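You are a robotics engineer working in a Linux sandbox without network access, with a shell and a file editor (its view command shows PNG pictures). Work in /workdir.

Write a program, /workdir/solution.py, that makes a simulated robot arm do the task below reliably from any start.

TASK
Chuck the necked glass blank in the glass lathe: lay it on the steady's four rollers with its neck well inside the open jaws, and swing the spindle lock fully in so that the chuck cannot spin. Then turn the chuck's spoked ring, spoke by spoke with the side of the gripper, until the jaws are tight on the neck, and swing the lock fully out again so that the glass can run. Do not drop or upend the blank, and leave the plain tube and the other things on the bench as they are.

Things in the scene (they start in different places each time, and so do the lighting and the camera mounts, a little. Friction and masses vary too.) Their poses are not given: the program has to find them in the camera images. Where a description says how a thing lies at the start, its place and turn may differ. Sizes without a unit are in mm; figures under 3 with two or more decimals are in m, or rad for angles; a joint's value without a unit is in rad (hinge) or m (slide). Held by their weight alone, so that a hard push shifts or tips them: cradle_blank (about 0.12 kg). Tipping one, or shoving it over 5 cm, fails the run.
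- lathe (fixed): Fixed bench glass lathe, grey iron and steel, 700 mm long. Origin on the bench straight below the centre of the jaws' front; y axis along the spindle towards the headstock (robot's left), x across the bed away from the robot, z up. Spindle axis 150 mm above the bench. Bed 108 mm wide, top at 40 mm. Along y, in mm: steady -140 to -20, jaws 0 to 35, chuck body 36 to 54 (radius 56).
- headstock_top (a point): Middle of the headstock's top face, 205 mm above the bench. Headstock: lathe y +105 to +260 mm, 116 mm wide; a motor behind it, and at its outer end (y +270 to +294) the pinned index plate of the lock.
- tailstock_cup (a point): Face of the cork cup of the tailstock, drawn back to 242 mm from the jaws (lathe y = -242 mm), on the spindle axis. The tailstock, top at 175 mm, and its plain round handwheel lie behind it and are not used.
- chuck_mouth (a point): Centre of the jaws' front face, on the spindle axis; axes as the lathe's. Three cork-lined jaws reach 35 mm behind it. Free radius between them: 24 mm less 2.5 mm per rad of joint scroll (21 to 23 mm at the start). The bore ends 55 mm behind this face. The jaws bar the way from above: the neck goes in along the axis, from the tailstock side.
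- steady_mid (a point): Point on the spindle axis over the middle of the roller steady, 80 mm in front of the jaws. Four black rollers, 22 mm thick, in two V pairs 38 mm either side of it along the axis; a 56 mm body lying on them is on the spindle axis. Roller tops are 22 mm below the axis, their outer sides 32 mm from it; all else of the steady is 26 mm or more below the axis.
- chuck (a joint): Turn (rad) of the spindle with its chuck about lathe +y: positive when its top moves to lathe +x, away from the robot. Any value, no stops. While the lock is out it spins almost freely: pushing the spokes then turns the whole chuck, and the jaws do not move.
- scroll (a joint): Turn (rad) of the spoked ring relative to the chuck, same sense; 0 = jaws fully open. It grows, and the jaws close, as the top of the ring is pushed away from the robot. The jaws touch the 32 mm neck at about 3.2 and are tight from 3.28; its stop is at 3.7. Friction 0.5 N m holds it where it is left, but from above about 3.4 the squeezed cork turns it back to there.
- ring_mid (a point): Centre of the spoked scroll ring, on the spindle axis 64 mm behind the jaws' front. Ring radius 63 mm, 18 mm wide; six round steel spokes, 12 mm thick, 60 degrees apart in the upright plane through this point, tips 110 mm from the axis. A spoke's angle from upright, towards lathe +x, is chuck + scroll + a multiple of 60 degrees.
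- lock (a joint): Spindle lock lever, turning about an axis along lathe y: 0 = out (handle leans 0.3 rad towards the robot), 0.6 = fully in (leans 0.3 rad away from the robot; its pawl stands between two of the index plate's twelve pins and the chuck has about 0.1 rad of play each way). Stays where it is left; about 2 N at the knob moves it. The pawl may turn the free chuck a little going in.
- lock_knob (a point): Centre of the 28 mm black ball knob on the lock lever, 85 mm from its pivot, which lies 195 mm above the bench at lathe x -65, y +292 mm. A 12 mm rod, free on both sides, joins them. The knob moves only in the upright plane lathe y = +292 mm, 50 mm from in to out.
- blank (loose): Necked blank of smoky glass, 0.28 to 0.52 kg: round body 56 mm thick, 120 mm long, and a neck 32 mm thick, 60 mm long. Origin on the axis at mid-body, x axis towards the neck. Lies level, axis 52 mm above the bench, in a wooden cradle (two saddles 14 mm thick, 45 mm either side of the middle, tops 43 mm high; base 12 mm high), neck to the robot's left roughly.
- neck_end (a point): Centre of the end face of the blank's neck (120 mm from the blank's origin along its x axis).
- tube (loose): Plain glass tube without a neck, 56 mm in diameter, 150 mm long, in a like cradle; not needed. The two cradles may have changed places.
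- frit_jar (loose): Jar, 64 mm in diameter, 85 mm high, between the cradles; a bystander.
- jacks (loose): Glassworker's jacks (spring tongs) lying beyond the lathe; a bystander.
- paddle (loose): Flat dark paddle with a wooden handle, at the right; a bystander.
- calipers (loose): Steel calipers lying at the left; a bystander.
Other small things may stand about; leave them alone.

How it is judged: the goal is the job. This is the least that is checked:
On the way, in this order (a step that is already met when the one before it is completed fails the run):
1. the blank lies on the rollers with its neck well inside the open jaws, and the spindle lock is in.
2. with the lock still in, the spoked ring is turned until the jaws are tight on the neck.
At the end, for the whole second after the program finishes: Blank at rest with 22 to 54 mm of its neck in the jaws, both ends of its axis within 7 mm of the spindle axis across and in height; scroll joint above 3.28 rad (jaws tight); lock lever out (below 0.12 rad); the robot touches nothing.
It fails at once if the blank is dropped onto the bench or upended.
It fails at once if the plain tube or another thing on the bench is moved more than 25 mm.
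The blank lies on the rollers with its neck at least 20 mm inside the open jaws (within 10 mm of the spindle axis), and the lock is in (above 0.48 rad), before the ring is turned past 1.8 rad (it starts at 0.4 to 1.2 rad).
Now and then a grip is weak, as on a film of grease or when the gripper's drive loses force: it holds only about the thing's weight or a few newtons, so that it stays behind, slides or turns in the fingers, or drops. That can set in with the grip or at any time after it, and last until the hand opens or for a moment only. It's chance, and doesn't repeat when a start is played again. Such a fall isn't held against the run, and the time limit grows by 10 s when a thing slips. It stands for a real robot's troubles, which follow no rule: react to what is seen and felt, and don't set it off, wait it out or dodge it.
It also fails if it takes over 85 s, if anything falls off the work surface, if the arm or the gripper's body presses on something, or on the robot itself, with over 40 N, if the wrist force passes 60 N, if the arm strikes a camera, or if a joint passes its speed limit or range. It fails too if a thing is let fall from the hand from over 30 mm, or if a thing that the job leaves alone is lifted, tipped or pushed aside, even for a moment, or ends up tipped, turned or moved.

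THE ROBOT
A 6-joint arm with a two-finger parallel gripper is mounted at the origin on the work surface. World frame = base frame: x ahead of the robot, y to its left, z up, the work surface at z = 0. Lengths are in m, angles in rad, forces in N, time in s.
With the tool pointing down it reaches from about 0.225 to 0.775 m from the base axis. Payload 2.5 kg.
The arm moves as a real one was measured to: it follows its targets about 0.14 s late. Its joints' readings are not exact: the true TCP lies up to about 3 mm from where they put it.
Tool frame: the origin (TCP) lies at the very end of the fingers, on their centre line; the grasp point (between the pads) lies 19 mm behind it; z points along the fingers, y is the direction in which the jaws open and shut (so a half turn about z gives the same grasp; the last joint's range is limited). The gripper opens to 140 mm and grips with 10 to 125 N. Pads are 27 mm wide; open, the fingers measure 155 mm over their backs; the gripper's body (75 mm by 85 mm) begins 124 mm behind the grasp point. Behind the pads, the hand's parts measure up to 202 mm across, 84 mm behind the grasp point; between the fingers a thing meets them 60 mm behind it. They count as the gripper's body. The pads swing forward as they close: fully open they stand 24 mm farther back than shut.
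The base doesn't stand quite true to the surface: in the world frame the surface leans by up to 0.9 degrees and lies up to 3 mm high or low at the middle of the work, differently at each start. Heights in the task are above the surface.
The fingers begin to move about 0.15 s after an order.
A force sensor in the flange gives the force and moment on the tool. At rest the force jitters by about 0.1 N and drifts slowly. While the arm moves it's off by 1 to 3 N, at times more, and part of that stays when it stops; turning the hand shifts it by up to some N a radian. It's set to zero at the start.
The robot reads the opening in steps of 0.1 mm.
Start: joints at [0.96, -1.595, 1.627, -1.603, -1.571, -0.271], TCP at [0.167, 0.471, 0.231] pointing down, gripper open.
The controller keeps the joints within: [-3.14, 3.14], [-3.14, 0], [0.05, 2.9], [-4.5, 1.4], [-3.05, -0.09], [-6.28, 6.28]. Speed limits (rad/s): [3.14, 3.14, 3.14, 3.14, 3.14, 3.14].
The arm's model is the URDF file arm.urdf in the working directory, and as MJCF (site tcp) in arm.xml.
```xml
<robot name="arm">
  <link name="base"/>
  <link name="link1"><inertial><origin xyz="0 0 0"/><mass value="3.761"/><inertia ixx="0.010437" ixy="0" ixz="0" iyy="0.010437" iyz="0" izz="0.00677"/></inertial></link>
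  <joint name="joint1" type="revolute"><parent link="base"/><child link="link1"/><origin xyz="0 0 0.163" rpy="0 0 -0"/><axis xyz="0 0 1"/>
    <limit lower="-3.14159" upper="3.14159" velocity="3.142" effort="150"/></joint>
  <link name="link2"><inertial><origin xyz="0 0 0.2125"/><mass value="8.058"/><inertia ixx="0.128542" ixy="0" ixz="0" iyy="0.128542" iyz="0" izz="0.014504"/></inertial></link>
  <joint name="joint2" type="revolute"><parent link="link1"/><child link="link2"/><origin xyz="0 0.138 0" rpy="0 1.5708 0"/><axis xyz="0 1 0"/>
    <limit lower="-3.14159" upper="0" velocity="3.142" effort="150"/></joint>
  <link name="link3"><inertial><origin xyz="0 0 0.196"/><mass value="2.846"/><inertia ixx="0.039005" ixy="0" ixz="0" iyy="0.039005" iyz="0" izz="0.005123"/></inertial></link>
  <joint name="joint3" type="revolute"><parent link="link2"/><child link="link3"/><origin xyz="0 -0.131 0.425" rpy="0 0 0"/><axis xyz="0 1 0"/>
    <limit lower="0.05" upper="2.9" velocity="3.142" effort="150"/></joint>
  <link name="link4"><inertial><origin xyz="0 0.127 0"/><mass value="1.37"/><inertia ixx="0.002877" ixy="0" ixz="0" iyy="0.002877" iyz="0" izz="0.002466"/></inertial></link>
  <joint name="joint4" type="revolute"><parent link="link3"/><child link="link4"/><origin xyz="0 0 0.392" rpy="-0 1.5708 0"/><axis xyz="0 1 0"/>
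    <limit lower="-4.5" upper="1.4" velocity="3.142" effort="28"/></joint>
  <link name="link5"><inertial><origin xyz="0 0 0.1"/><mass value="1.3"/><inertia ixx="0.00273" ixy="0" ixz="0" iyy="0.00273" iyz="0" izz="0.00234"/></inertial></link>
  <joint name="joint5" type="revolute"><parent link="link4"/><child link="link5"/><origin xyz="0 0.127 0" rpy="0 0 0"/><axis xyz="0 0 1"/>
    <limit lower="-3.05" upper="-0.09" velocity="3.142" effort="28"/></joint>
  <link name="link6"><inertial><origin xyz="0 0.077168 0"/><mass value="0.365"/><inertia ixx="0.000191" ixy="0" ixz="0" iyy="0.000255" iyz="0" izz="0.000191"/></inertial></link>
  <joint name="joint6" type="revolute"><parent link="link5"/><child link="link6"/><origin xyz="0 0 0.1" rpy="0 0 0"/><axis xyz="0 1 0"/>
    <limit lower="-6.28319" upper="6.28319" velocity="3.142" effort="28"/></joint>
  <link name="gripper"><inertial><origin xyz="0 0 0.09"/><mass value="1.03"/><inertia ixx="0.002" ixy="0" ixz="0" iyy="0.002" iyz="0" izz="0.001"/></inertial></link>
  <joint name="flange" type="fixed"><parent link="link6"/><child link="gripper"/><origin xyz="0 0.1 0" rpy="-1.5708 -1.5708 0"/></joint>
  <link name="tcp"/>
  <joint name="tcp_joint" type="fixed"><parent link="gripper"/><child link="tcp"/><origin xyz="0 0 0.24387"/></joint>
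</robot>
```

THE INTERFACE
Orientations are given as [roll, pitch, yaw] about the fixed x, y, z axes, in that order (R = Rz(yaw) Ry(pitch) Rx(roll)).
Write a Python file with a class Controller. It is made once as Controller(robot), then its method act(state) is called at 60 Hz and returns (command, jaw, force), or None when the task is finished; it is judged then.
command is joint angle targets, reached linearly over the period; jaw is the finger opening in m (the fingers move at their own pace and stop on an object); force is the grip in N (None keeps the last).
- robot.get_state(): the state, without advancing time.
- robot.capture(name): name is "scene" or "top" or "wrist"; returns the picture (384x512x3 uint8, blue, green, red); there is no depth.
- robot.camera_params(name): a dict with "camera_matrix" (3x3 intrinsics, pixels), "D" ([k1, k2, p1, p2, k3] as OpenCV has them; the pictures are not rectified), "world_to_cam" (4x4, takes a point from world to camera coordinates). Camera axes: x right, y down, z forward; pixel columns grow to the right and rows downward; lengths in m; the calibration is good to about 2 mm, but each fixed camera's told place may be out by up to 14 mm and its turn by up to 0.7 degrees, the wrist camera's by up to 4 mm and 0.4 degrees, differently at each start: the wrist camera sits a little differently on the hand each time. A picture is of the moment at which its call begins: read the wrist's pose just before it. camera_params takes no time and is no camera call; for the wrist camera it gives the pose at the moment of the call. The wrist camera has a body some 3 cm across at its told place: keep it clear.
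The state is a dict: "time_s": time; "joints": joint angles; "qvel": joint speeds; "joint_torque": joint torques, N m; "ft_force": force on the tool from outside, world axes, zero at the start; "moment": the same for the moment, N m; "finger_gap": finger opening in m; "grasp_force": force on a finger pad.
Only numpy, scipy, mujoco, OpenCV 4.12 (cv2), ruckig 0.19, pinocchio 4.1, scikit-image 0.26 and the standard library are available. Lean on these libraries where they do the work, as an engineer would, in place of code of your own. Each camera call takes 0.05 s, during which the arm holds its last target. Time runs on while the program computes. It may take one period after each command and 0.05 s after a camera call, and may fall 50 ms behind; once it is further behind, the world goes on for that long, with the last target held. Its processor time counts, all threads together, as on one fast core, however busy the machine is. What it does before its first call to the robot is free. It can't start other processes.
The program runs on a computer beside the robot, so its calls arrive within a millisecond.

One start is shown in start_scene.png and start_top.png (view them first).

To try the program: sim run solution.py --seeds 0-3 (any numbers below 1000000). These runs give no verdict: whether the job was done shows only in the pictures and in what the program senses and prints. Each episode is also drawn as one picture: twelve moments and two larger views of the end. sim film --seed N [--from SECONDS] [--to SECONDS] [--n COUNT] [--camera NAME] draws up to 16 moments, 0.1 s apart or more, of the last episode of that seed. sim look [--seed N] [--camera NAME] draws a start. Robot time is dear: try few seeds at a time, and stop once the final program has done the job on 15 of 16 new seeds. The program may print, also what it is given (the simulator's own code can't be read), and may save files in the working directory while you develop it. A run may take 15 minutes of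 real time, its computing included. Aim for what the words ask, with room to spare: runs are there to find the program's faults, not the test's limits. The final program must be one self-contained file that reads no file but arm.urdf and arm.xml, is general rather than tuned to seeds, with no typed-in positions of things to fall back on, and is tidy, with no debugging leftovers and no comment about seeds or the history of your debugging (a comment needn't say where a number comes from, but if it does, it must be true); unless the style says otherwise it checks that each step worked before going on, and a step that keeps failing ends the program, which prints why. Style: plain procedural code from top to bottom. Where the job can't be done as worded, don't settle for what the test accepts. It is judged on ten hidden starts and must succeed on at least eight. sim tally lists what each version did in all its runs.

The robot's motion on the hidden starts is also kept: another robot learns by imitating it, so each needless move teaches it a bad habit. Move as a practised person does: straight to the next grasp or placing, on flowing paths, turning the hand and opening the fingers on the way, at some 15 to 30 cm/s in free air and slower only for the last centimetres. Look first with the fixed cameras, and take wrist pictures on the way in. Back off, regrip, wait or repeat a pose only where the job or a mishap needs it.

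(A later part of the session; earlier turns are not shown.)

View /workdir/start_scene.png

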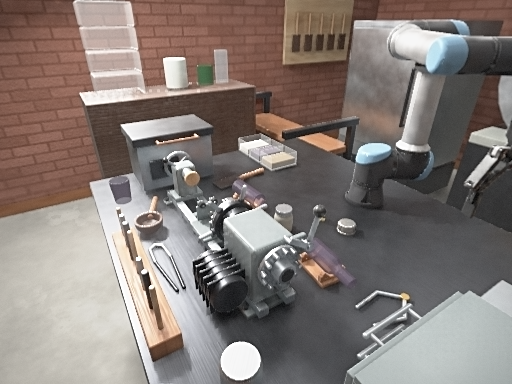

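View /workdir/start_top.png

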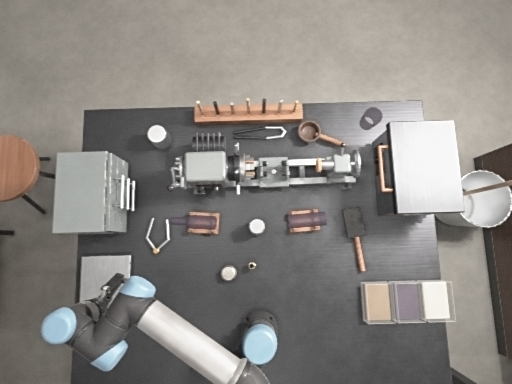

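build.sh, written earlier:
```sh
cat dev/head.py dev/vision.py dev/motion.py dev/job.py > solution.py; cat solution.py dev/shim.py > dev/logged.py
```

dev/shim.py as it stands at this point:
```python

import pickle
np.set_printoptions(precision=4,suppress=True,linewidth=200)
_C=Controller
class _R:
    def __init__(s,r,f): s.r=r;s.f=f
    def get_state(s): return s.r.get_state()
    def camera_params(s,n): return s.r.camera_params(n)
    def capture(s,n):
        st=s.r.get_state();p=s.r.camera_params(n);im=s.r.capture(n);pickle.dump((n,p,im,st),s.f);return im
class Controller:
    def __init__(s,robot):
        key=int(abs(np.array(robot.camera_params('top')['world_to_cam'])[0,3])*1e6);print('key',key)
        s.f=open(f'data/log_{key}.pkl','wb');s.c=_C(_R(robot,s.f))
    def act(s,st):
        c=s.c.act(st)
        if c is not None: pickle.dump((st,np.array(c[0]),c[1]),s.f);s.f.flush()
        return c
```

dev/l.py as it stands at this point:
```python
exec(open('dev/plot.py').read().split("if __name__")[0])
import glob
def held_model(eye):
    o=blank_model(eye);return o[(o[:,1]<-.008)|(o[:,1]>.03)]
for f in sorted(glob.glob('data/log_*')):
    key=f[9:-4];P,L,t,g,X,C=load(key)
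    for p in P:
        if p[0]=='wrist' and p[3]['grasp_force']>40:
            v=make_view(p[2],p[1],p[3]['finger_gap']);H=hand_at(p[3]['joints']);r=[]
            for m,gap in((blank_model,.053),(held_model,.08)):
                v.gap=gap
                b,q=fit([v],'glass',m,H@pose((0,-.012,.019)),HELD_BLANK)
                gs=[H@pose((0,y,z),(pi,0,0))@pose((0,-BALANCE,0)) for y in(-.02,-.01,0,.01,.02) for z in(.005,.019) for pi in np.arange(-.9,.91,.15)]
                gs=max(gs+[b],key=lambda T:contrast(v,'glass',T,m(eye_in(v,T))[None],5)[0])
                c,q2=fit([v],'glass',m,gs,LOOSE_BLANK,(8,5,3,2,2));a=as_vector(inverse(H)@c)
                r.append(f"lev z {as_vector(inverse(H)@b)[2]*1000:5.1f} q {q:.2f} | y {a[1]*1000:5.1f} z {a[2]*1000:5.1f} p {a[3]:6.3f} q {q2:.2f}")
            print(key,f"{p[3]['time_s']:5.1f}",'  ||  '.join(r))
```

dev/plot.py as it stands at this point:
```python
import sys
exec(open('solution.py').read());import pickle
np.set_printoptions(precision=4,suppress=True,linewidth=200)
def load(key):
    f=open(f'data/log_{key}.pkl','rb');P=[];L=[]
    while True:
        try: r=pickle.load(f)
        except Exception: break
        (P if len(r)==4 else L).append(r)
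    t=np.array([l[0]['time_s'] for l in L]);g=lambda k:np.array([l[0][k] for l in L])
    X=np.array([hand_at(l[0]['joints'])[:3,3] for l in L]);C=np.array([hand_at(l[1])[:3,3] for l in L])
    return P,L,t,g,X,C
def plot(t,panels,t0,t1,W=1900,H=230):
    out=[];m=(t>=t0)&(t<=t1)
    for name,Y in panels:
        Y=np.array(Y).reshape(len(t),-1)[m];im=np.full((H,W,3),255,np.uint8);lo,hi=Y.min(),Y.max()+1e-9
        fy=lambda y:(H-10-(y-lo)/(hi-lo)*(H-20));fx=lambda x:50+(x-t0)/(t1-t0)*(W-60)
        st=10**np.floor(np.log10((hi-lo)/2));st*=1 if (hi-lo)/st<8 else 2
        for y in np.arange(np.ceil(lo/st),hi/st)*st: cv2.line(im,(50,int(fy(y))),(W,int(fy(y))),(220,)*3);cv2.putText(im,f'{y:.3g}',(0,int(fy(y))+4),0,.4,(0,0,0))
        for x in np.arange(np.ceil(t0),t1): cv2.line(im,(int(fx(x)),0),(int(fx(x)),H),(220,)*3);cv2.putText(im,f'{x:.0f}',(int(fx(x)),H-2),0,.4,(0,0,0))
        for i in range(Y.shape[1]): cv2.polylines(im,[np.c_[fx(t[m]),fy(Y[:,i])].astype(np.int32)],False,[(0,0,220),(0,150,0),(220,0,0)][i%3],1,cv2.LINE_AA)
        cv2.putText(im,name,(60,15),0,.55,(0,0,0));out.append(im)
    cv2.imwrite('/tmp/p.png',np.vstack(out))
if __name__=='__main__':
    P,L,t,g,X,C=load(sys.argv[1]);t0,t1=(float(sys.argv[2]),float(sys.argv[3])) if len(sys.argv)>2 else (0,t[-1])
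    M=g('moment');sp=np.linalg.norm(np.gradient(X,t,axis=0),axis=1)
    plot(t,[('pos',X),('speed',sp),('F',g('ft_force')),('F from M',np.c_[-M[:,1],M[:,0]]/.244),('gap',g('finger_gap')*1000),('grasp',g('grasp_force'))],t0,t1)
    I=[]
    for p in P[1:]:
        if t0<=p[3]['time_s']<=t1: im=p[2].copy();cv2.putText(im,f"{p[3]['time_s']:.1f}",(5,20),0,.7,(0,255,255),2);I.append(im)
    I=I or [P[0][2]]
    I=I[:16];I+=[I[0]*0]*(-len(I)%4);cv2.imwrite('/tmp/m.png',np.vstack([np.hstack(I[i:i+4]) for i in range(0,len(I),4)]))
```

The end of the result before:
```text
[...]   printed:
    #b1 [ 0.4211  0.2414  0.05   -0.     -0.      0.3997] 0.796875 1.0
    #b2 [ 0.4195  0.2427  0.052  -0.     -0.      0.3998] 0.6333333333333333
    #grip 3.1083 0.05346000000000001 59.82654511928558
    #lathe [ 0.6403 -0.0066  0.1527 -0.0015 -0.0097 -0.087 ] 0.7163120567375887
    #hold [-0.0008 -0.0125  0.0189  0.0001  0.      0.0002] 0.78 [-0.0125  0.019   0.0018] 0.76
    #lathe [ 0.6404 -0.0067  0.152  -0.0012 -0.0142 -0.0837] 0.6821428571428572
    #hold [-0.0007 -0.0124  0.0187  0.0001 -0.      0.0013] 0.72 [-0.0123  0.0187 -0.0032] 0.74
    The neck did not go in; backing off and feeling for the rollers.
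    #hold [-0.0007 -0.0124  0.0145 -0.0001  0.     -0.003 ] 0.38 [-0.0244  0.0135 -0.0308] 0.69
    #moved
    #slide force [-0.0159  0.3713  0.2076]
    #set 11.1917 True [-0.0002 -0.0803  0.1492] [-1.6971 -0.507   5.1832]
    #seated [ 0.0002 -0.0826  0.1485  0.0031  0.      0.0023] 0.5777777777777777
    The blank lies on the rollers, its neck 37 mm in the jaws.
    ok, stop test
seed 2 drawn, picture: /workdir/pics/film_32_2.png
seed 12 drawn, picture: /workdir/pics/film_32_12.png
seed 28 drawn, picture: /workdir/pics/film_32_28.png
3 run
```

```bash
cd /workdir; cat >> dev/shim.py <<'E'
_ss=spoke_scores
def spoke_scores(view,lathe):
    np.save(f'data/lathe_{_key[0]}.npy',lathe);return _ss(view,lathe)
_key=[0]
E
sed -i "s/;print('key',key)/;print('key',key);_key[0]=key/" dev/shim.py; sh dev/build.sh; sim run dev/logged.py --seeds 100-107 > /tmp/out.txt; grep -v -e '#top' -e '#b1' -e '#lathe' -e '#grip' -e drawn -e 'printed' -e 'lock is' -e '#slide' /tmp/out.txt | cut -c1-170
```

```text
seed 100: ran (37.38 s, 0.14 s of it while the program computed)
  peaks (forces smoothed over 0.04 s; joint_speed as a share of its limit): {'wrist_N': 16.85, 'joint_speed': 0.37}
    key 35065
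    #b2 [ 0.4038 -0.2834  0.0522 -0.0001 -0.      0.1827] 0.7666666666666667
    Trying again: the blank slipped out of the fingers.
    #again 6.175 wrist [ 0.4041 -0.2826  0.0506 -0.     -0.      0.1745]
    #b2 [ 0.4045 -0.2828  0.0528 -0.0001 -0.      0.1799] 0.6666666666666666
    #hold [ 0.0003 -0.0119  0.0201  0.0001 -0.     -0.0032] 0.71 [-0.0118  0.0194  0.013 ] 0.75
    #hold [ 0.0004 -0.012   0.0206 -0.      0.     -0.0022] 0.65 [-0.0118  0.0193  0.0076] 0.68
    #set 12.0083 True [-0.0002 -0.08    0.1509] [-2.892   0.3258  6.1189]
    #seated [-0.0017 -0.0816  0.1504  0.0003 -0.     -0.0032] 0.5666666666666667
    The blank lies on the rollers, its neck 38 mm in the jaws.
    #lock 15.675 True 0.019428594685224183
    The pawl stands on a pin; turning the chuck a little.
    #spokes [1.  1.1 1.1 1.1 1.2 1.3 1.3 1.2 1.1 1.  0.8 0.8 0.8 0.8 0.8 0.9 1.  1.  1.  0.9 0.7 0.6 0.5 0.6 0.7 0.9 0.9 0.9 0.8 0.9]
    #stroke 19.09 0.21 0.49 [ 0.    0.    0.01  0.02  0.01  0.01  0.   -0.   -0.01 -0.01  0.16  0.01 -0.    0.12  0.01 -0.01  0.03 -0.02]
    #lock 22.125 True 0.00014746632538598786
    #spokes [0.7 0.8 0.8 0.8 0.8 0.8 0.9 0.9 0.8 0.8 0.9 0.9 1.1 1.2 1.4 1.5 1.4 1.3 1.2 1.3 1.2 1.1 0.9 0.8 0.8 0.7 0.7 0.7 0.7 0.7]
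    #stroke 26.16 -0.52 0.57 [0.   0.08 0.08 0.12 0.15 0.09 0.16 0.08 0.53 0.54 0.52 0.53 0.52 0.53 0.53 0.53 0.53 0.49 0.5  0.51 0.51 0.49 0.49 0.49 0.5  0.48 0.47 0.44]
    #stroke 29.36 -0.48 0.57 [0.   0.08 0.08 0.06 0.09 0.04 0.34 0.56 0.55 0.54 0.53 0.52 0.55 0.53 0.54 0.53 0.49 0.5  0.5  0.51 0.52 0.51 0.5  0.51 0.49 0.45 0.43]
    #stroke 32.17 -0.48 0.24 [0.   0.04 0.05 0.08 0.07 0.03 0.37 0.55 0.53 0.53 0.53 0.53 0.49 0.51 0.55 0.61 0.62 0.71 0.8  0.88 0.94]
    The jaws are tight after 2.85 rad, at 0.91 N m.
    #lock 35.325 True -0.0033402755868542217
seed 101: ran (38.98 s, 0.06 s of it while the program computed)
  peaks (forces smoothed over 0.04 s; joint_speed as a share of its limit): {'wrist_N': 17.3, 'joint_speed': 0.29}
    key 22858
    #b2 [ 0.4397  0.0915  0.0497 -0.0002  0.     -0.2983] 0.7555555555555555
    #hold [ 0.0011 -0.0117  0.0177 -0.0002  0.     -0.0001] 0.7 [-0.0116  0.0176 -0.0076] 0.71
    #hold [ 0.0012 -0.0118  0.0182 -0.0003  0.      0.0014] 0.73 [-0.0118  0.0179 -0.0004] 0.73
    #set 7.9083 True [-0.0003 -0.0807  0.1524] [-2.9384 -0.8144  5.3364]
    #seated [-0.0006 -0.0819  0.1508  0.0005 -0.     -0.0041] 0.6111111111111112
    The blank lies on the rollers, its neck 38 mm in the jaws.
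    #lock 11.7417 True 0.01439583570314041
    The pawl stands on a pin; turning the chuck a little.
    #spokes [1.7 1.6 1.3 1.1 1.  0.8 0.7 0.7 0.8 0.7 0.6 0.6 0.7 0.7 0.7 0.7 0.6 0.6 0.6 0.8 0.8 0.9 1.  1.1 1.1 1.2 1.3 1.4 1.5 1.7]
    #stroke 15.07 -0.03 0.25 [0.   0.05 0.08 0.06 0.05 0.04 0.03 0.03 0.02 0.02 0.08 0.02 0.04 0.05 0.18 0.18 0.16 0.08]
    #lock 17.425 True 0.01582821878174779
    The pawl stands on a pin; turning the chuck a little.
    #spokes [1.2 1.4 1.4 1.4 1.3 1.4 1.4 1.4 1.3 1.2 1.1 1.  1.  0.9 0.7 0.6 0.6 0.6 0.5 0.6 0.6 0.7 0.7 0.8 0.7 0.8 0.8 0.9 0.9 1. ]
    #stroke 20.84 0.24 0.52 [ 0.    0.01  0.02  0.02  0.02  0.01  0.01  0.02  0.01  0.17  0.01  0.01  0.11 -0.01  0.03  0.02  0.03 -0.01]
    #lock 23.8917 True -0.0032969262304659505
    #spokes [0.8 0.9 1.  1.  0.9 0.8 0.8 0.8 0.8 0.8 0.8 0.9 1.1 1.3 1.5 1.5 1.5 1.4 1.1 1.  0.9 0.9 1.  1.  1.  0.8 0.6 0.5 0.5 0.7]
    #stroke 27.93 -0.52 0.57 [ 0.    0.01  0.06  0.08  0.03 -0.05 -0.04  0.16  0.35  0.49  0.48  0.49  0.48  0.48  0.51  0.5   0.51  0.48  0.52  0.53  0.54  0.53  0.53  0
    #stroke 31.12 -0.48 0.57 [ 0.    0.02  0.08  0.08  0.09 -0.    0.02  0.53  0.51  0.55  0.52  0.49  0.5   0.49  0.52  0.52  0.48  0.52  0.53  0.54  0.53  0.53  0.53  0
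    #stroke 33.91 -0.48 0.23 [0.   0.05 0.11 0.1  0.06 0.08 0.09 0.53 0.51 0.52 0.51 0.51 0.52 0.53 0.54 0.58 0.59 0.72 0.82 0.9  0.96]
    The jaws are tight after 2.84 rad, at 0.90 N m.
    #lock 36.925 True 0.00028978210224074596
seed 102: ran (27.37 s, 0.17 s of it while the program computed)
  peaks (forces smoothed over 0.04 s; joint_speed as a share of its limit): {'wrist_N': 18.24, 'joint_speed': 0.29}
    key 5540
    #b2 [ 0.4118  0.19    0.049  -0.     -0.      0.0339] 0.7111111111111111
    #hold [ 0.0003 -0.012   0.0182  0.0003 -0.     -0.0022] 0.67 [-0.0121  0.0182  0.0066] 0.61
    #hold [ 0.0004 -0.0119  0.0175  0.0006 -0.     -0.0011] 0.64 [-0.0118  0.0177  0.0081] 0.61
    #set 8.1583 True [-0.0002 -0.0801  0.1515] [-2.5334  0.1959  6.6773]
    #seated [-0.0005 -0.0822  0.1498  0.0035  0.      0.0021] 0.6222222222222222
    The blank lies on the rollers, its neck 38 mm in the jaws.
    #lock 12.525 True -0.0005386738015957168
    #spokes [0.9 0.8 0.8 0.8 0.8 0.7 0.5 0.4 0.4 0.4 0.4 0.4 0.4 0.5 0.6 0.8 1.  1.3 1.5 1.6 1.4 1.2 1.2 1.2 1.2 1.1 1.  0.9 0.8 0.8]
    #stroke 16.24 -0.38 0.57 [ 0.    0.01 -0.   -0.01  0.01  0.03  0.26  0.5   0.51  0.48  0.49  0.47  0.48  0.5   0.47  0.55  0.56  0.56  0.56  0.56  0.57  0.6   0.58  0
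    #stroke 19.44 -0.48 0.57 [0.   0.02 0.03 0.07 0.04 0.06 0.02 0.15 0.52 0.5  0.47 0.51 0.5  0.51 0.5  0.5  0.5  0.55 0.56 0.55 0.56 0.54 0.54 0.55 0.54 0.51 0.52]
    #stroke 22.19 -0.48 0.19 [0.   0.03 0.08 0.08 0.02 0.05 0.05 0.12 0.53 0.5  0.49 0.49 0.5  0.52 0.52 0.57 0.61 0.77 0.88 0.96]
    The jaws are tight after 2.67 rad, at 0.92 N m.
    #lock 25.325 True -0.0023740727810691448
seed 103: ran (35.06 s, 0.16 s of it while the program computed)
  peaks (forces smoothed over 0.04 s; joint_speed as a share of its limit): {'wrist_N': 18.88, 'joint_speed': 0.35}
    key 35172
    #b2 [ 0.4807 -0.3046  0.0495 -0.0002 -0.      0.025 ] 0.7
    #hold [ 0.0023 -0.0114  0.0181 -0.0003  0.     -0.0046] 0.74 [-0.0114  0.0179 -0.0101] 0.77
    #hold [ 0.0021 -0.0114  0.0181 -0.0006  0.     -0.0058] 0.68 [-0.0113  0.0179 -0.0121] 0.62
    #set 8.6583 True [-0.0002 -0.0802  0.1518] [-2.2333 -0.3322  5.293 ]
    #seated [-0.0008 -0.0817  0.1499  0.002  -0.     -0.0022] 0.5555555555555556
    The blank lies on the rollers, its neck 38 mm in the jaws.
    #lock 12.3083 True 0.01946744840224391
    The pawl stands on a pin; turning the chuck a little.
    #spokes [1.4 1.4 1.  0.8 0.7 0.7 0.6 0.5 0.5 0.5 0.4 0.5 0.5 0.4 0.4 0.3 0.3 0.3 0.4 0.5 0.6 0.6 0.7 0.7 0.7 0.8 0.8 0.9 1.  1.3]
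    #stroke 15.64 0.0 0.28 [0.   0.02 0.03 0.03 0.02 0.03 0.03 0.03 0.12 0.03 0.07 0.19 0.14 0.12 0.1  0.05 0.07 0.02]
    #lock 18.5917 True 0.0008790219620720199
    #spokes [0.9 0.9 1.  1.  1.  1.  0.9 0.9 0.8 0.9 1.  1.1 1.3 1.4 1.3 1.1 0.9 0.8 0.7 0.7 0.8 0.8 0.9 0.8 0.8 0.7 0.7 0.7 0.7 0.7]
    #stroke 22.82 -0.59 0.57 [0.   0.08 0.05 0.07 0.11 0.1  0.4  0.07 0.38 0.57 0.52 0.5  0.54 0.54 0.55 0.54 0.52 0.54 0.5  0.54 0.54 0.54 0.54 0.55 0.55 0.55 0.56 0.51 
    #stroke 26.02 -0.48 0.57 [ 0.   -0.02 -0.    0.    0.01  0.02 -0.02  0.41  0.47  0.46  0.46  0.47  0.49  0.49  0.5   0.5   0.5   0.53  0.54  0.55  0.56  0.55  0.57  0
    #stroke 29.76 -0.48 0.68 [0.   0.05 0.1  0.09 0.14 0.07 0.05 0.5  0.55 0.54 0.5  0.5  0.51 0.52 0.52 0.53 0.5  0.53 0.53 0.53 0.55 0.53 0.53 0.57 0.59 0.64 0.7  0.75 
    The jaws are tight after 3.36 rad, at 0.93 N m.
    #lock 33.0083 True -0.0038509256001904996
seed 104: ran (28.04 s, 0.28 s of it while the program computed)
  peaks (forces smoothed over 0.04 s; joint_speed as a share of its limit): {'wrist_N': 17.8, 'joint_speed': 0.32}
    key 6328
    #b2 [ 0.4363 -0.1662  0.0499 -0.0001 -0.      0.0402] 0.5333333333333333
    #hold [-0.0001 -0.0119  0.0191 -0.0004  0.     -0.0019] 0.56 [-0.0117  0.0186 -0.0306] 0.6
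    #moved
    #hold [-0.     -0.0115  0.0189 -0.0303  0.     -0.0013] 0.68 [-0.0116  0.0192 -0.018 ] 0.66
    #set 8.3083 True [-0.0001 -0.0799  0.1495] [-0.5234  0.4085  4.6205]
    #seated [-0.0002 -0.0798  0.1499 -0.0002 -0.      0.0036] 0.6222222222222222
    The blank lies on the rollers, its neck 40 mm in the jaws.
    #lock 12.6583 True 0.00014437379833299319
    #spokes [0.9 0.9 1.  1.  1.  1.  1.  0.9 0.8 0.9 1.  1.2 1.3 1.3 1.3 1.2 1.1 1.1 1.2 1.2 1.2 1.1 1.  0.8 0.6 0.6 0.5 0.6 0.7 0.8]
    #stroke 16.89 -0.59 0.57 [0.   0.02 0.05 0.04 0.03 0.05 0.35 0.02 0.52 0.47 0.48 0.51 0.52 0.53 0.5  0.51 0.51 0.53 0.49 0.53 0.53 0.54 0.55 0.54 0.54 0.54 0.54 0.54 
    #stroke 20.07 -0.48 0.57 [0.   0.05 0.06 0.09 0.11 0.09 0.05 0.52 0.51 0.54 0.57 0.55 0.56 0.52 0.53 0.53 0.5  0.53 0.54 0.53 0.54 0.53 0.54 0.55 0.52 0.48 0.45]
    #stroke 22.84 -0.48 0.21 [ 0.   -0.02  0.06  0.02 -0.01 -0.02 -0.02  0.45  0.51  0.51  0.47  0.49  0.5   0.49  0.53  0.59  0.62  0.75  0.85  0.93]
    The jaws are tight after 2.90 rad, at 0.91 N m.
    #lock 25.9917 True -0.003322533006779746
seed 105: ran (28.06 s, 0.12 s of it while the program computed)
  peaks (forces smoothed over 0.04 s; joint_speed as a share of its limit): {'wrist_N': 16.38, 'joint_speed': 0.28}
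    key 52077
    #b2 [ 0.4727  0.17    0.0541 -0.0003 -0.      0.079 ] 0.6666666666666666
    #hold [ 0.0001 -0.0119  0.0197  0.     -0.     -0.0048] 0.13 [-0.0121  0.0269 -0.0857] 0.69
    #moved
    #hold [ 0.0046 -0.0119  0.0261 -0.0856  0.0012  0.002 ] 0.81 [-0.0117  0.0198 -0.0132] 0.81
    #moved
    #set 8.2583 True [-0.0006 -0.0806  0.1536] [-2.7833 -0.4559  5.014 ]
    #seated [-0.0016 -0.0819  0.1525  0.0011 -0.     -0.0027] 0.6777777777777778
    The blank lies on the rollers, its neck 38 mm in the jaws.
    #lock 12.7083 True -0.0027296760469727108
    #spokes [1.4 1.4 1.3 1.2 1.1 1.  0.9 0.8 0.7 0.6 0.5 0.5 0.4 0.4 0.4 0.4 0.5 0.5 0.6 0.6 0.7 0.8 0.8 0.8 1.  1.1 1.2 1.  1.  1.1]
    #stroke 15.97 0.03 0.57 [0.   0.02 0.04 0.06 0.04 0.02 0.13 0.53 0.56 0.56 0.56 0.55 0.53 0.57 0.56 0.51 0.47]
    #stroke 19.18 -0.48 0.57 [ 0.   -0.01  0.02  0.04  0.07  0.02  0.02  0.37  0.53  0.52  0.53  0.51  0.5   0.51  0.51  0.52  0.49  0.55  0.55  0.55  0.56  0.57  0.56  0
    #stroke 22.91 -0.48 0.65 [ 0.    0.04  0.09  0.06  0.07  0.06 -0.01  0.34  0.5   0.5   0.5   0.49  0.49  0.49  0.49  0.51  0.49  0.55  0.55  0.56  0.55  0.55  0.57  0
      0.9   0.95]
    The jaws are tight after 2.71 rad, at 0.92 N m.
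    #lock 26.0083 True -0.00022588006495048718
seed 106: ran (28.66 s, 0.14 s of it while the program computed)
  peaks (forces smoothed over 0.04 s; joint_speed as a share of its limit): {'wrist_N': 17.72, 'joint_speed': 0.31}
    key 16940
    #b2 [ 0.4447 -0.2989  0.0489 -0.0001  0.     -0.1713] 0.5333333333333333
    #hold [ 0.0005 -0.0118  0.0183 -0.0006  0.      0.    ] 0.73 [-0.0115  0.0178 -0.0305] 0.7
    #hold [ 0.0006 -0.0117  0.0186 -0.0007 -0.     -0.0018] 0.7 [-0.0116  0.0185 -0.0056] 0.74
    #set 8.6917 True [-0.0002 -0.0801  0.1513] [-2.3036  0.179   5.3328]
    #seated [-0.0012 -0.0815  0.1503  0.0004  0.     -0.0046] 0.5888888888888889
    The blank lies on the rollers, its neck 39 mm in the jaws.
    #lock 13.025 True 0.0008744848279413978
    #spokes [0.9 0.8 0.7 0.8 0.8 0.6 0.5 0.4 0.4 0.4 0.4 0.5 0.5 0.6 0.6 0.6 0.6 0.7 0.7 0.7 0.8 1.  1.2 1.4 1.4 1.5 1.5 1.4 1.2 1.1]
    #stroke 16.43 -0.14 0.57 [0.   0.02 0.04 0.04 0.05 0.04 0.32 0.04 0.53 0.47 0.52 0.53 0.53 0.52 0.52 0.52 0.52 0.53 0.47 0.45]
    #stroke 19.62 -0.48 0.57 [ 0.   -0.01  0.05  0.06  0.05  0.03  0.02  0.5   0.56  0.55  0.51  0.51  0.53  0.52  0.52  0.52  0.49  0.52  0.52  0.53  0.52  0.5   0.5   0
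    #stroke 23.34 -0.48 0.71 [0.   0.03 0.07 0.06 0.1  0.05 0.07 0.5  0.54 0.51 0.52 0.53 0.51 0.52 0.52 0.53 0.49 0.52 0.52 0.52 0.52 0.52 0.51 0.51 0.57 0.63 0.67 0.7  
    The jaws are tight after 2.94 rad, at 0.90 N m.
    #lock 26.6083 True -0.0038959426247371226
seed 107: ran (33.81 s, 0.14 s of it while the program computed)
  peaks (forces smoothed over 0.04 s; joint_speed as a share of its limit): {'wrist_N': 18.49, 'joint_speed': 0.47}
    key 12426
    #b2 [ 0.3596  0.2355  0.0489 -0.0001 -0.      0.5286] 0.6333333333333333
    #hold [ 0.0016 -0.012   0.0195  0.     -0.     -0.0003] 0.75 [-0.012   0.0195  0.0069] 0.75
    #hold [ 0.0016 -0.012   0.0194 -0.0001 -0.      0.0006] 0.72 [-0.0119  0.0192 -0.0011] 0.7
    #set 8.1917 True [-0.0002 -0.0802  0.152 ] [-2.2977 -0.0597  5.8414]
    #seated [-0.0002 -0.0819  0.15    0.0029 -0.      0.0064] 0.7
    The blank lies on the rollers, its neck 38 mm in the jaws.
    #lock 11.875 True 0.0190530783213786
    The pawl stands on a pin; turning the chuck a little.
    #spokes [1.4 1.6 1.8 1.8 1.6 1.3 1.1 1.  1.  0.9 0.8 0.8 0.7 0.6 0.6 0.6 0.6 0.7 0.8 0.8 0.8 0.7 0.7 0.7 0.7 0.8 1.  1.2 1.2 1.3]
    #stroke 15.22 0.07 0.35 [0.   0.01 0.01 0.02 0.02 0.02 0.01 0.02 0.01 0.02 0.16 0.05 0.02 0.07 0.04 0.03 0.07 0.01]
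    #lock 18.1917 True -5.10570807453134e-05
    #spokes [0.7 1.  1.1 1.2 1.1 1.1 1.1 1.1 1.4 1.6 1.8 1.7 1.6 1.5 1.2 1.  0.9 0.8 0.7 0.8 0.8 0.9 0.9 1.  0.9 0.8 0.7 0.6 0.5 0.6]
    #stroke 22.68 -0.7 0.57 [ 0.    0.02  0.03  0.07 -0.04 -0.05  0.03  0.18 -0.02  0.36  0.49  0.5   0.47  0.48  0.47  0.49  0.51  0.52  0.51  0.52  0.5   0.55  0.56  0.
    #stroke 25.86 -0.48 0.57 [0.   0.05 0.14 0.12 0.11 0.09 0.07 0.41 0.56 0.52 0.56 0.54 0.53 0.52 0.52 0.53 0.5  0.54 0.54 0.54 0.54 0.54 0.54 0.56 0.52 0.5  0.47]
    #stroke 28.61 -0.48 0.2 [ 0.    0.02  0.07  0.07  0.05 -0.02 -0.02  0.3   0.51  0.48  0.52  0.53  0.5   0.5   0.53  0.59  0.61  0.76  0.87  0.95]
    The jaws are tight after 2.99 rad, at 0.91 N m.
    #lock 31.7583 True -0.002959265000618924
8 run
```

```bash
cd /workdir; cat > dev/sp.py <<'E'
exec(open('dev/plot.py').read().split("if __name__")[0])
import glob,time
D=[]
for f in sorted(glob.glob('data/lathe_*.npy')):
    key=f[11:-4];la=np.load(f);P,L,t,g,X,C=load(key);Xl=place(inverse(la),X);fx=-g('moment')[:,1]/.335
    for p in P:
        if p[0]=='wrist' and p[3]['finger_gap']<.002:
            i=np.searchsorted(t,p[3]['time_s']+.6);m=np.flatnonzero((np.arange(len(t))>i)&(np.gradient(Xl[:,0])>2e-4)&(Xl[:,2]<.25)&(np.r_[0,0,fx[2:]-fx[:-2]]<-.7))[0]
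            D.append((key,p,la,np.degrees(np.interp(Xl[m-1,0],ARC_X,ARC_ANGLE))%60))
pickle.dump(D,open('/tmp/sp.pkl','wb'));out=[]
for key,p,la,a in D:
    v=make_view(p[2],p[1],0);s=spoke_scores(v,la);s=(s+np.roll(s,1)+np.roll(s,-1))/3;print(key,round(a,1),s.argmax()*2,in_lathe(la,hand_at(p[3]['joints'])))
    im=cv2.resize(p[2][165:255,205:435],None,fx=4,fy=4,interpolation=cv2.INTER_CUBIC)
    for k in range(-2,2):
        u=project(v,la,spoke_outline(eye_in(v,la),np.radians(a)+k*PITCH)[:,:3])
        for w in u[in_sight(v,u)]: cv2.circle(im,tuple(np.round((w-[205,165]+.5)*4-.5).astype(int)),1,(0,0,255),-1)
    out.append(im)
out=out[:12];cv2.imwrite('/tmp/m.png',np.vstack([np.hstack(out[i:i+2]) for i in range(0,12,2)]))
E
python3 dev/sp.py
```

View /tmp/m.png

```text
12426 7.4 4 [-0.0622  0.0772  0.2804]
12426 21.8 20 [-0.0609  0.0762  0.2803]
16940 51.5 52 [-0.061   0.0762  0.2803]
22858 0.4 58 [-0.0619  0.0769  0.2803]
22858 14.7 14 [-0.062   0.077   0.2803]
22858 31.8 30 [-0.0607  0.076   0.2803]
35065 14.4 12 [-0.0622  0.0772  0.2804]
35065 28.0 30 [-0.0609  0.0761  0.2804]
35172 59.8 0 [-0.0623  0.0773  0.2803]
35172 25.4 26 [-0.061   0.0762  0.2803]
52077 59.9 2 [-0.0607  0.076   0.2804]
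5540 36.9 38 [-0.0609  0.0761  0.2804]
6328 25.4 26 [-0.0609  0.0761  0.2804]
```

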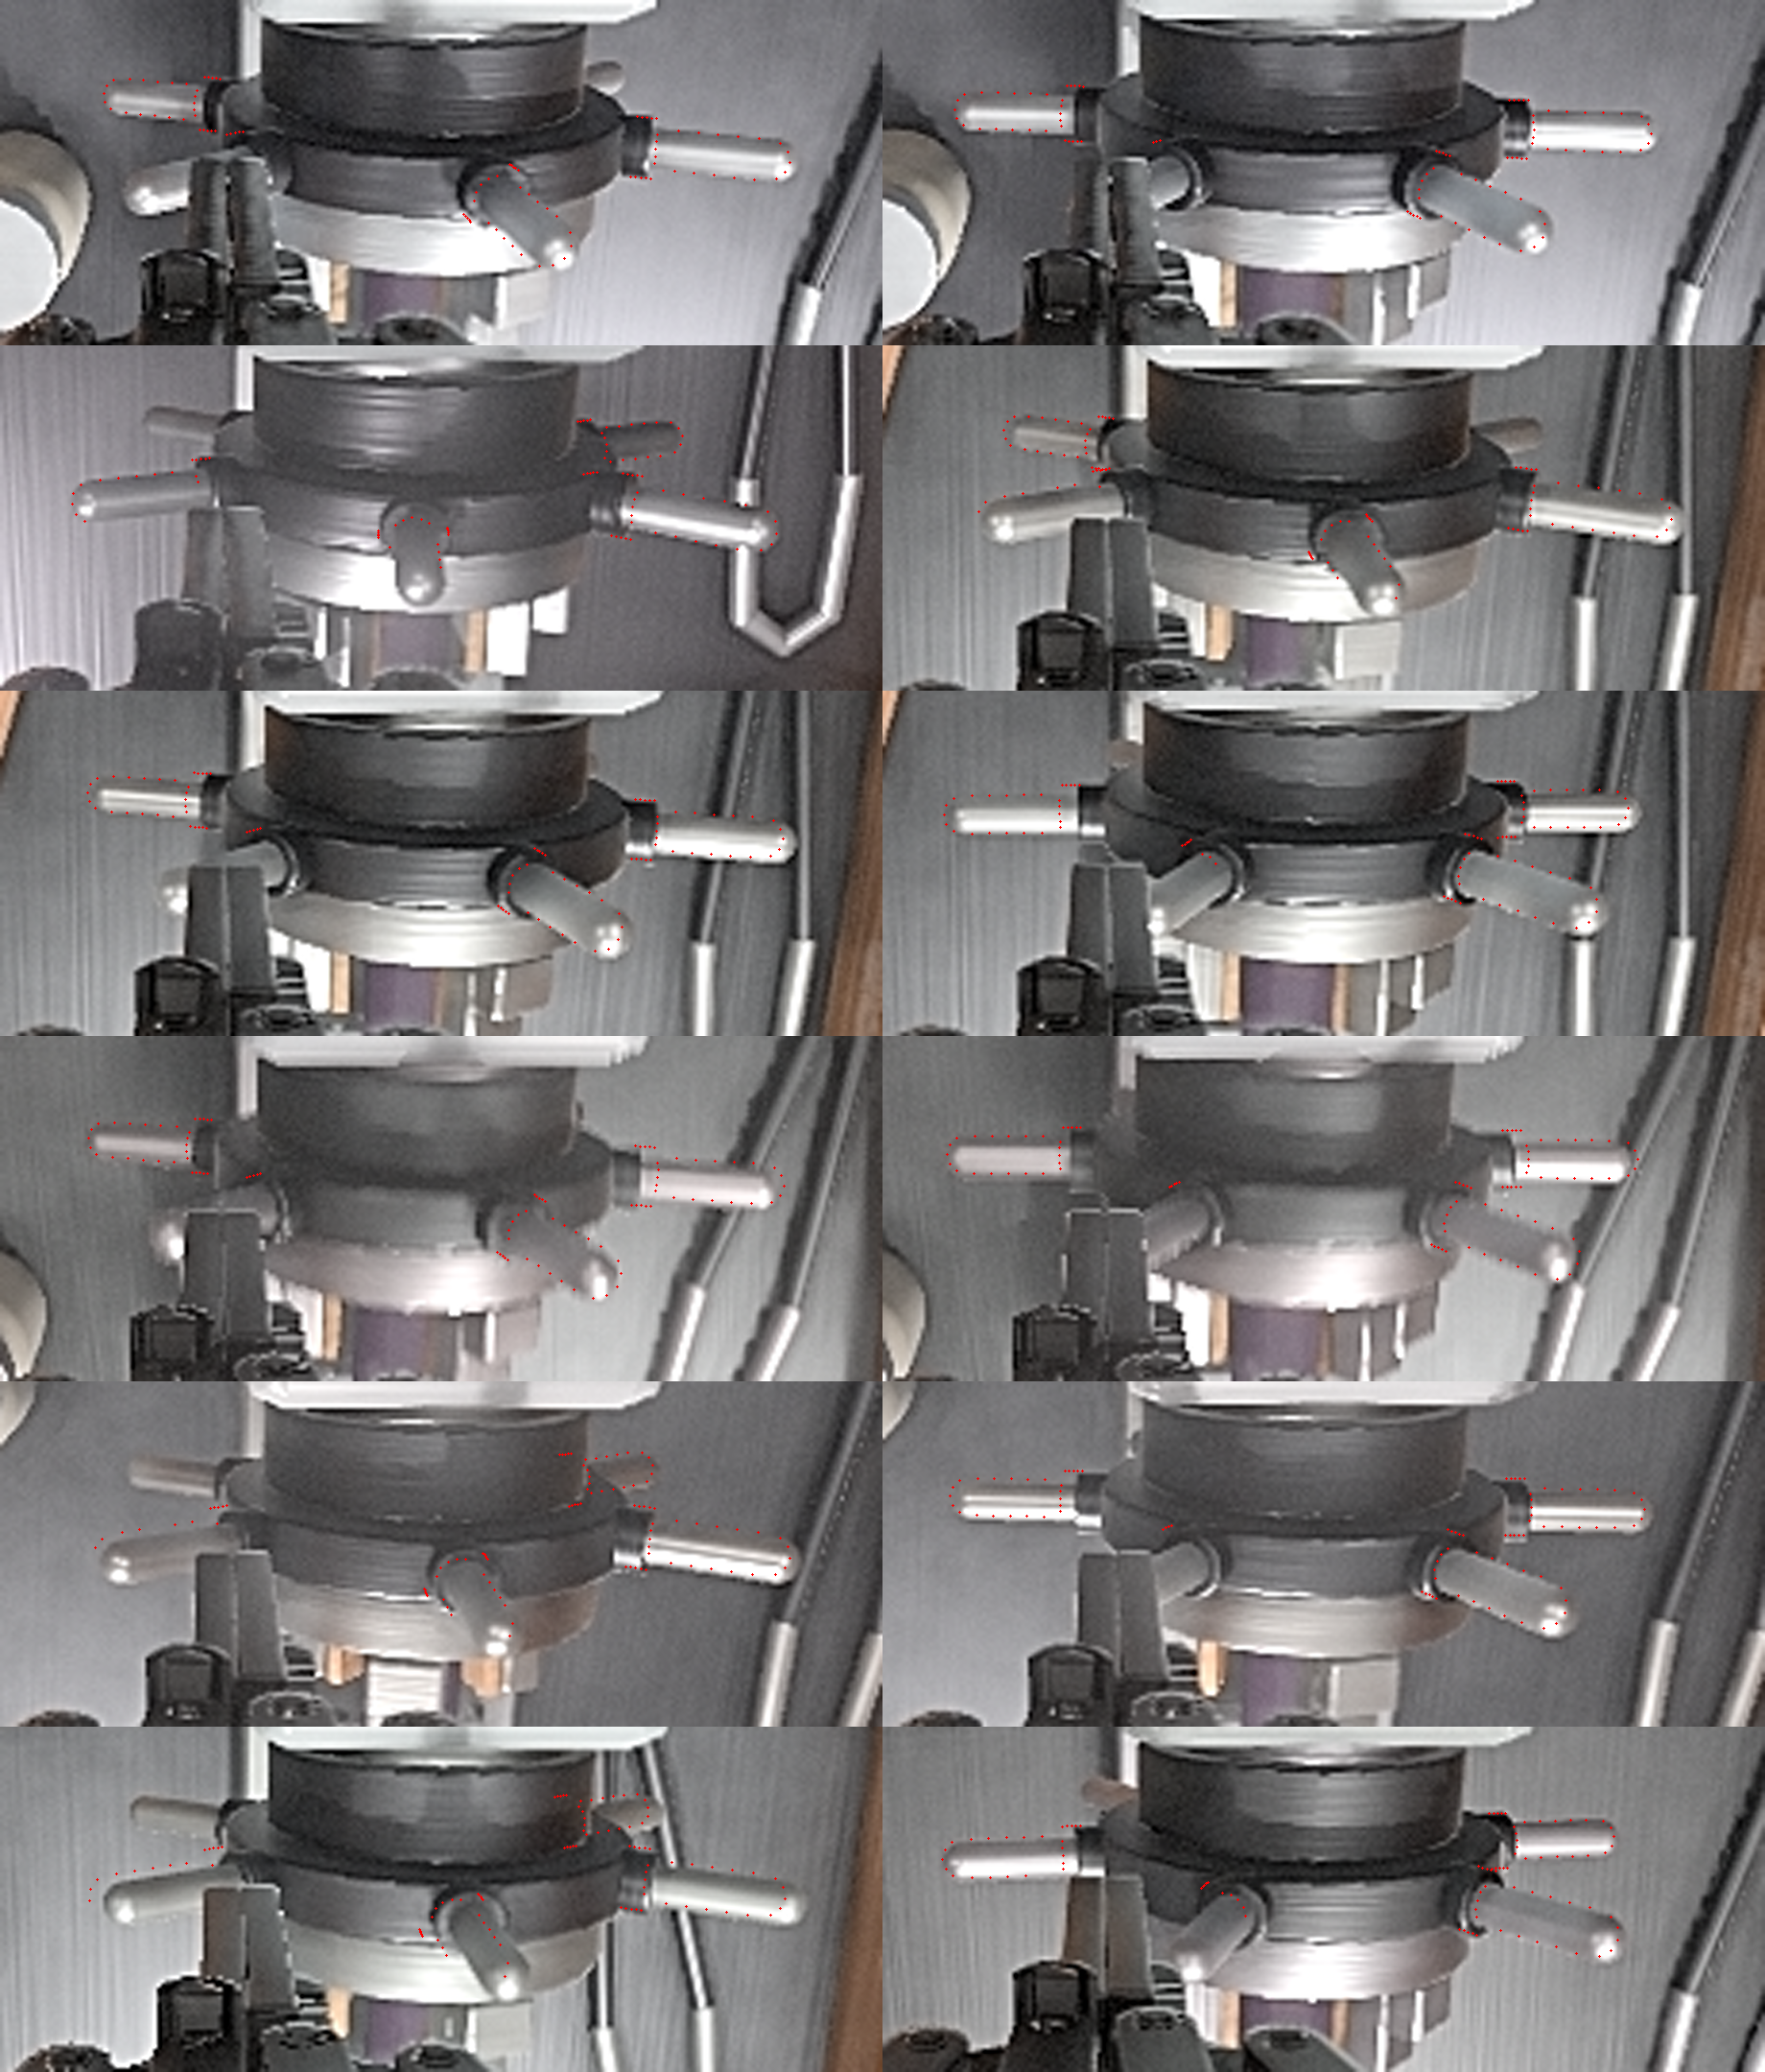

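```bash
cd /workdir; cat > dev/sp2.py <<'E'
exec(open('solution.py').read());import pickle
np.set_printoptions(precision=2,suppress=True,linewidth=200)
D=pickle.load(open('/tmp/sp.pkl','rb'));V=[make_view(p[2],p[1],0) for _,p,_,_ in D]
def so(eye,angle,fr):
    centre,out=np.array([0,RING_Y,AXIS_Z]),np.array([np.sin(angle),0,np.cos(angle)])
    tip,foot=centre+(SPOKE_TIP-SPOKE_R)*out,centre+fr*out;side=unit(np.cross(out,eye-tip))
    return np.vstack([rod_sides(eye,foot+.003*out,tip,SPOKE_R,5),circle(tip,SPOKE_R,side,unit(np.cross(eye-tip,side)),12)[1:6],circle(foot,SPOKE_R,-side,np.cross(side,out),16)[2:7],reverse(rod_sides(eye,foot-.007*out,foot,.009,5))])
for fr in(.0735,.0715,.070):
  R=[]
  for (key,p,la,a),v in zip(D,V):
    eye=eye_in(v,la);parts=np.array([so(eye,an+k*PITCH,fr) for k in range(-2,2) for an in SPOKE_ANGLES])
    R.append(np.array([[contrast(v,'grey',la@pose((sx,sy,0)),parts.reshape(-1,5,6),1.5).reshape(4,30,6) for sy in(-.003,-.0015,0,.0015,.003)] for sx in(-.003,-.0015,0,.0015,.003)]))
  for xs in(slice(2,3),slice(0,5)):
   for ab in(0,1):
    for w in([1,1,2,2,1,1],[1,1,3,3,0,0],[1,1,2,2,0,0],[.5,.5,3,3,.5,.5]):
      for kw in([1,1,1,1],[.5,1,1,1]):
        e=[];m=[]
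        for r,(key,p,la,a) in zip(R,D):
            r=r[xs].copy()
            if ab: r[...,:3]=abs(r[...,:3])
            s=((r@w/sum(w))*np.array(kw)[:,None]).sum(2).max((0,1));s=(s+np.roll(s,1)+np.roll(s,-1))/3
            d=(np.arange(30)*2-a+30)%60-30;e.append(d[s.argmax()]);m.append(s[abs(d)<5].max()-s[abs(d)>10].max())
        print(fr,xs.start,ab,w,kw,'err %.1f %.1f'%(np.mean(e),np.abs(e).max()),'margin %.2f %.2f'%(min(m),np.mean(m)))
E
python3 dev/sp2.py | sort -k18 -n -r | awk '{print}' > /tmp/o; python3 -c "
L=open('/tmp/o').read().splitlines();L.sort(key=lambda l:-float(l.split()[-2]));print('\n'.join(L[:12]));print([l for l in L if l.startswith('0.0735 2 1 [1, 1, 2, 2, 1, 1] [1,')])"
```

```text
0.07 0 1 [1, 1, 2, 2, 1, 1] [1, 1, 1, 1] err -0.6 2.4 margin 0.15 0.58
0.07 0 1 [0.5, 0.5, 3, 3, 0.5, 0.5] [1, 1, 1, 1] err -0.4 2.4 margin 0.15 0.59
0.07 2 0 [1, 1, 2, 2, 1, 1] [1, 1, 1, 1] err -0.3 3.9 margin 0.14 0.51
0.0715 2 1 [1, 1, 2, 2, 1, 1] [1, 1, 1, 1] err -0.4 2.7 margin 0.13 0.49
0.0715 0 1 [1, 1, 2, 2, 1, 1] [1, 1, 1, 1] err -0.6 2.4 margin 0.12 0.59
0.0715 0 1 [1, 1, 2, 2, 1, 1] [0.5, 1, 1, 1] err -0.7 2.4 margin 0.12 0.50
0.07 2 1 [1, 1, 2, 2, 1, 1] [1, 1, 1, 1] err 0.2 2.2 margin 0.12 0.49
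0.0715 0 1 [0.5, 0.5, 3, 3, 0.5, 0.5] [1, 1, 1, 1] err -0.4 2.4 margin 0.11 0.62
0.07 0 1 [1, 1, 2, 2, 1, 1] [0.5, 1, 1, 1] err -0.7 2.4 margin 0.10 0.46
0.07 0 1 [1, 1, 2, 2, 0, 0] [1, 1, 1, 1] err 0.0 2.4 margin 0.07 0.53
0.07 0 1 [1, 1, 3, 3, 0, 0] [1, 1, 1, 1] err -0.1 2.4 margin 0.06 0.54
0.07 0 1 [0.5, 0.5, 3, 3, 0.5, 0.5] [0.5, 1, 1, 1] err -0.6 2.4 margin 0.06 0.47
['0.0735 2 1 [1, 1, 2, 2, 1, 1] [1, 1, 1, 1] err -0.4 3.4 margin 0.00 0.40']
```

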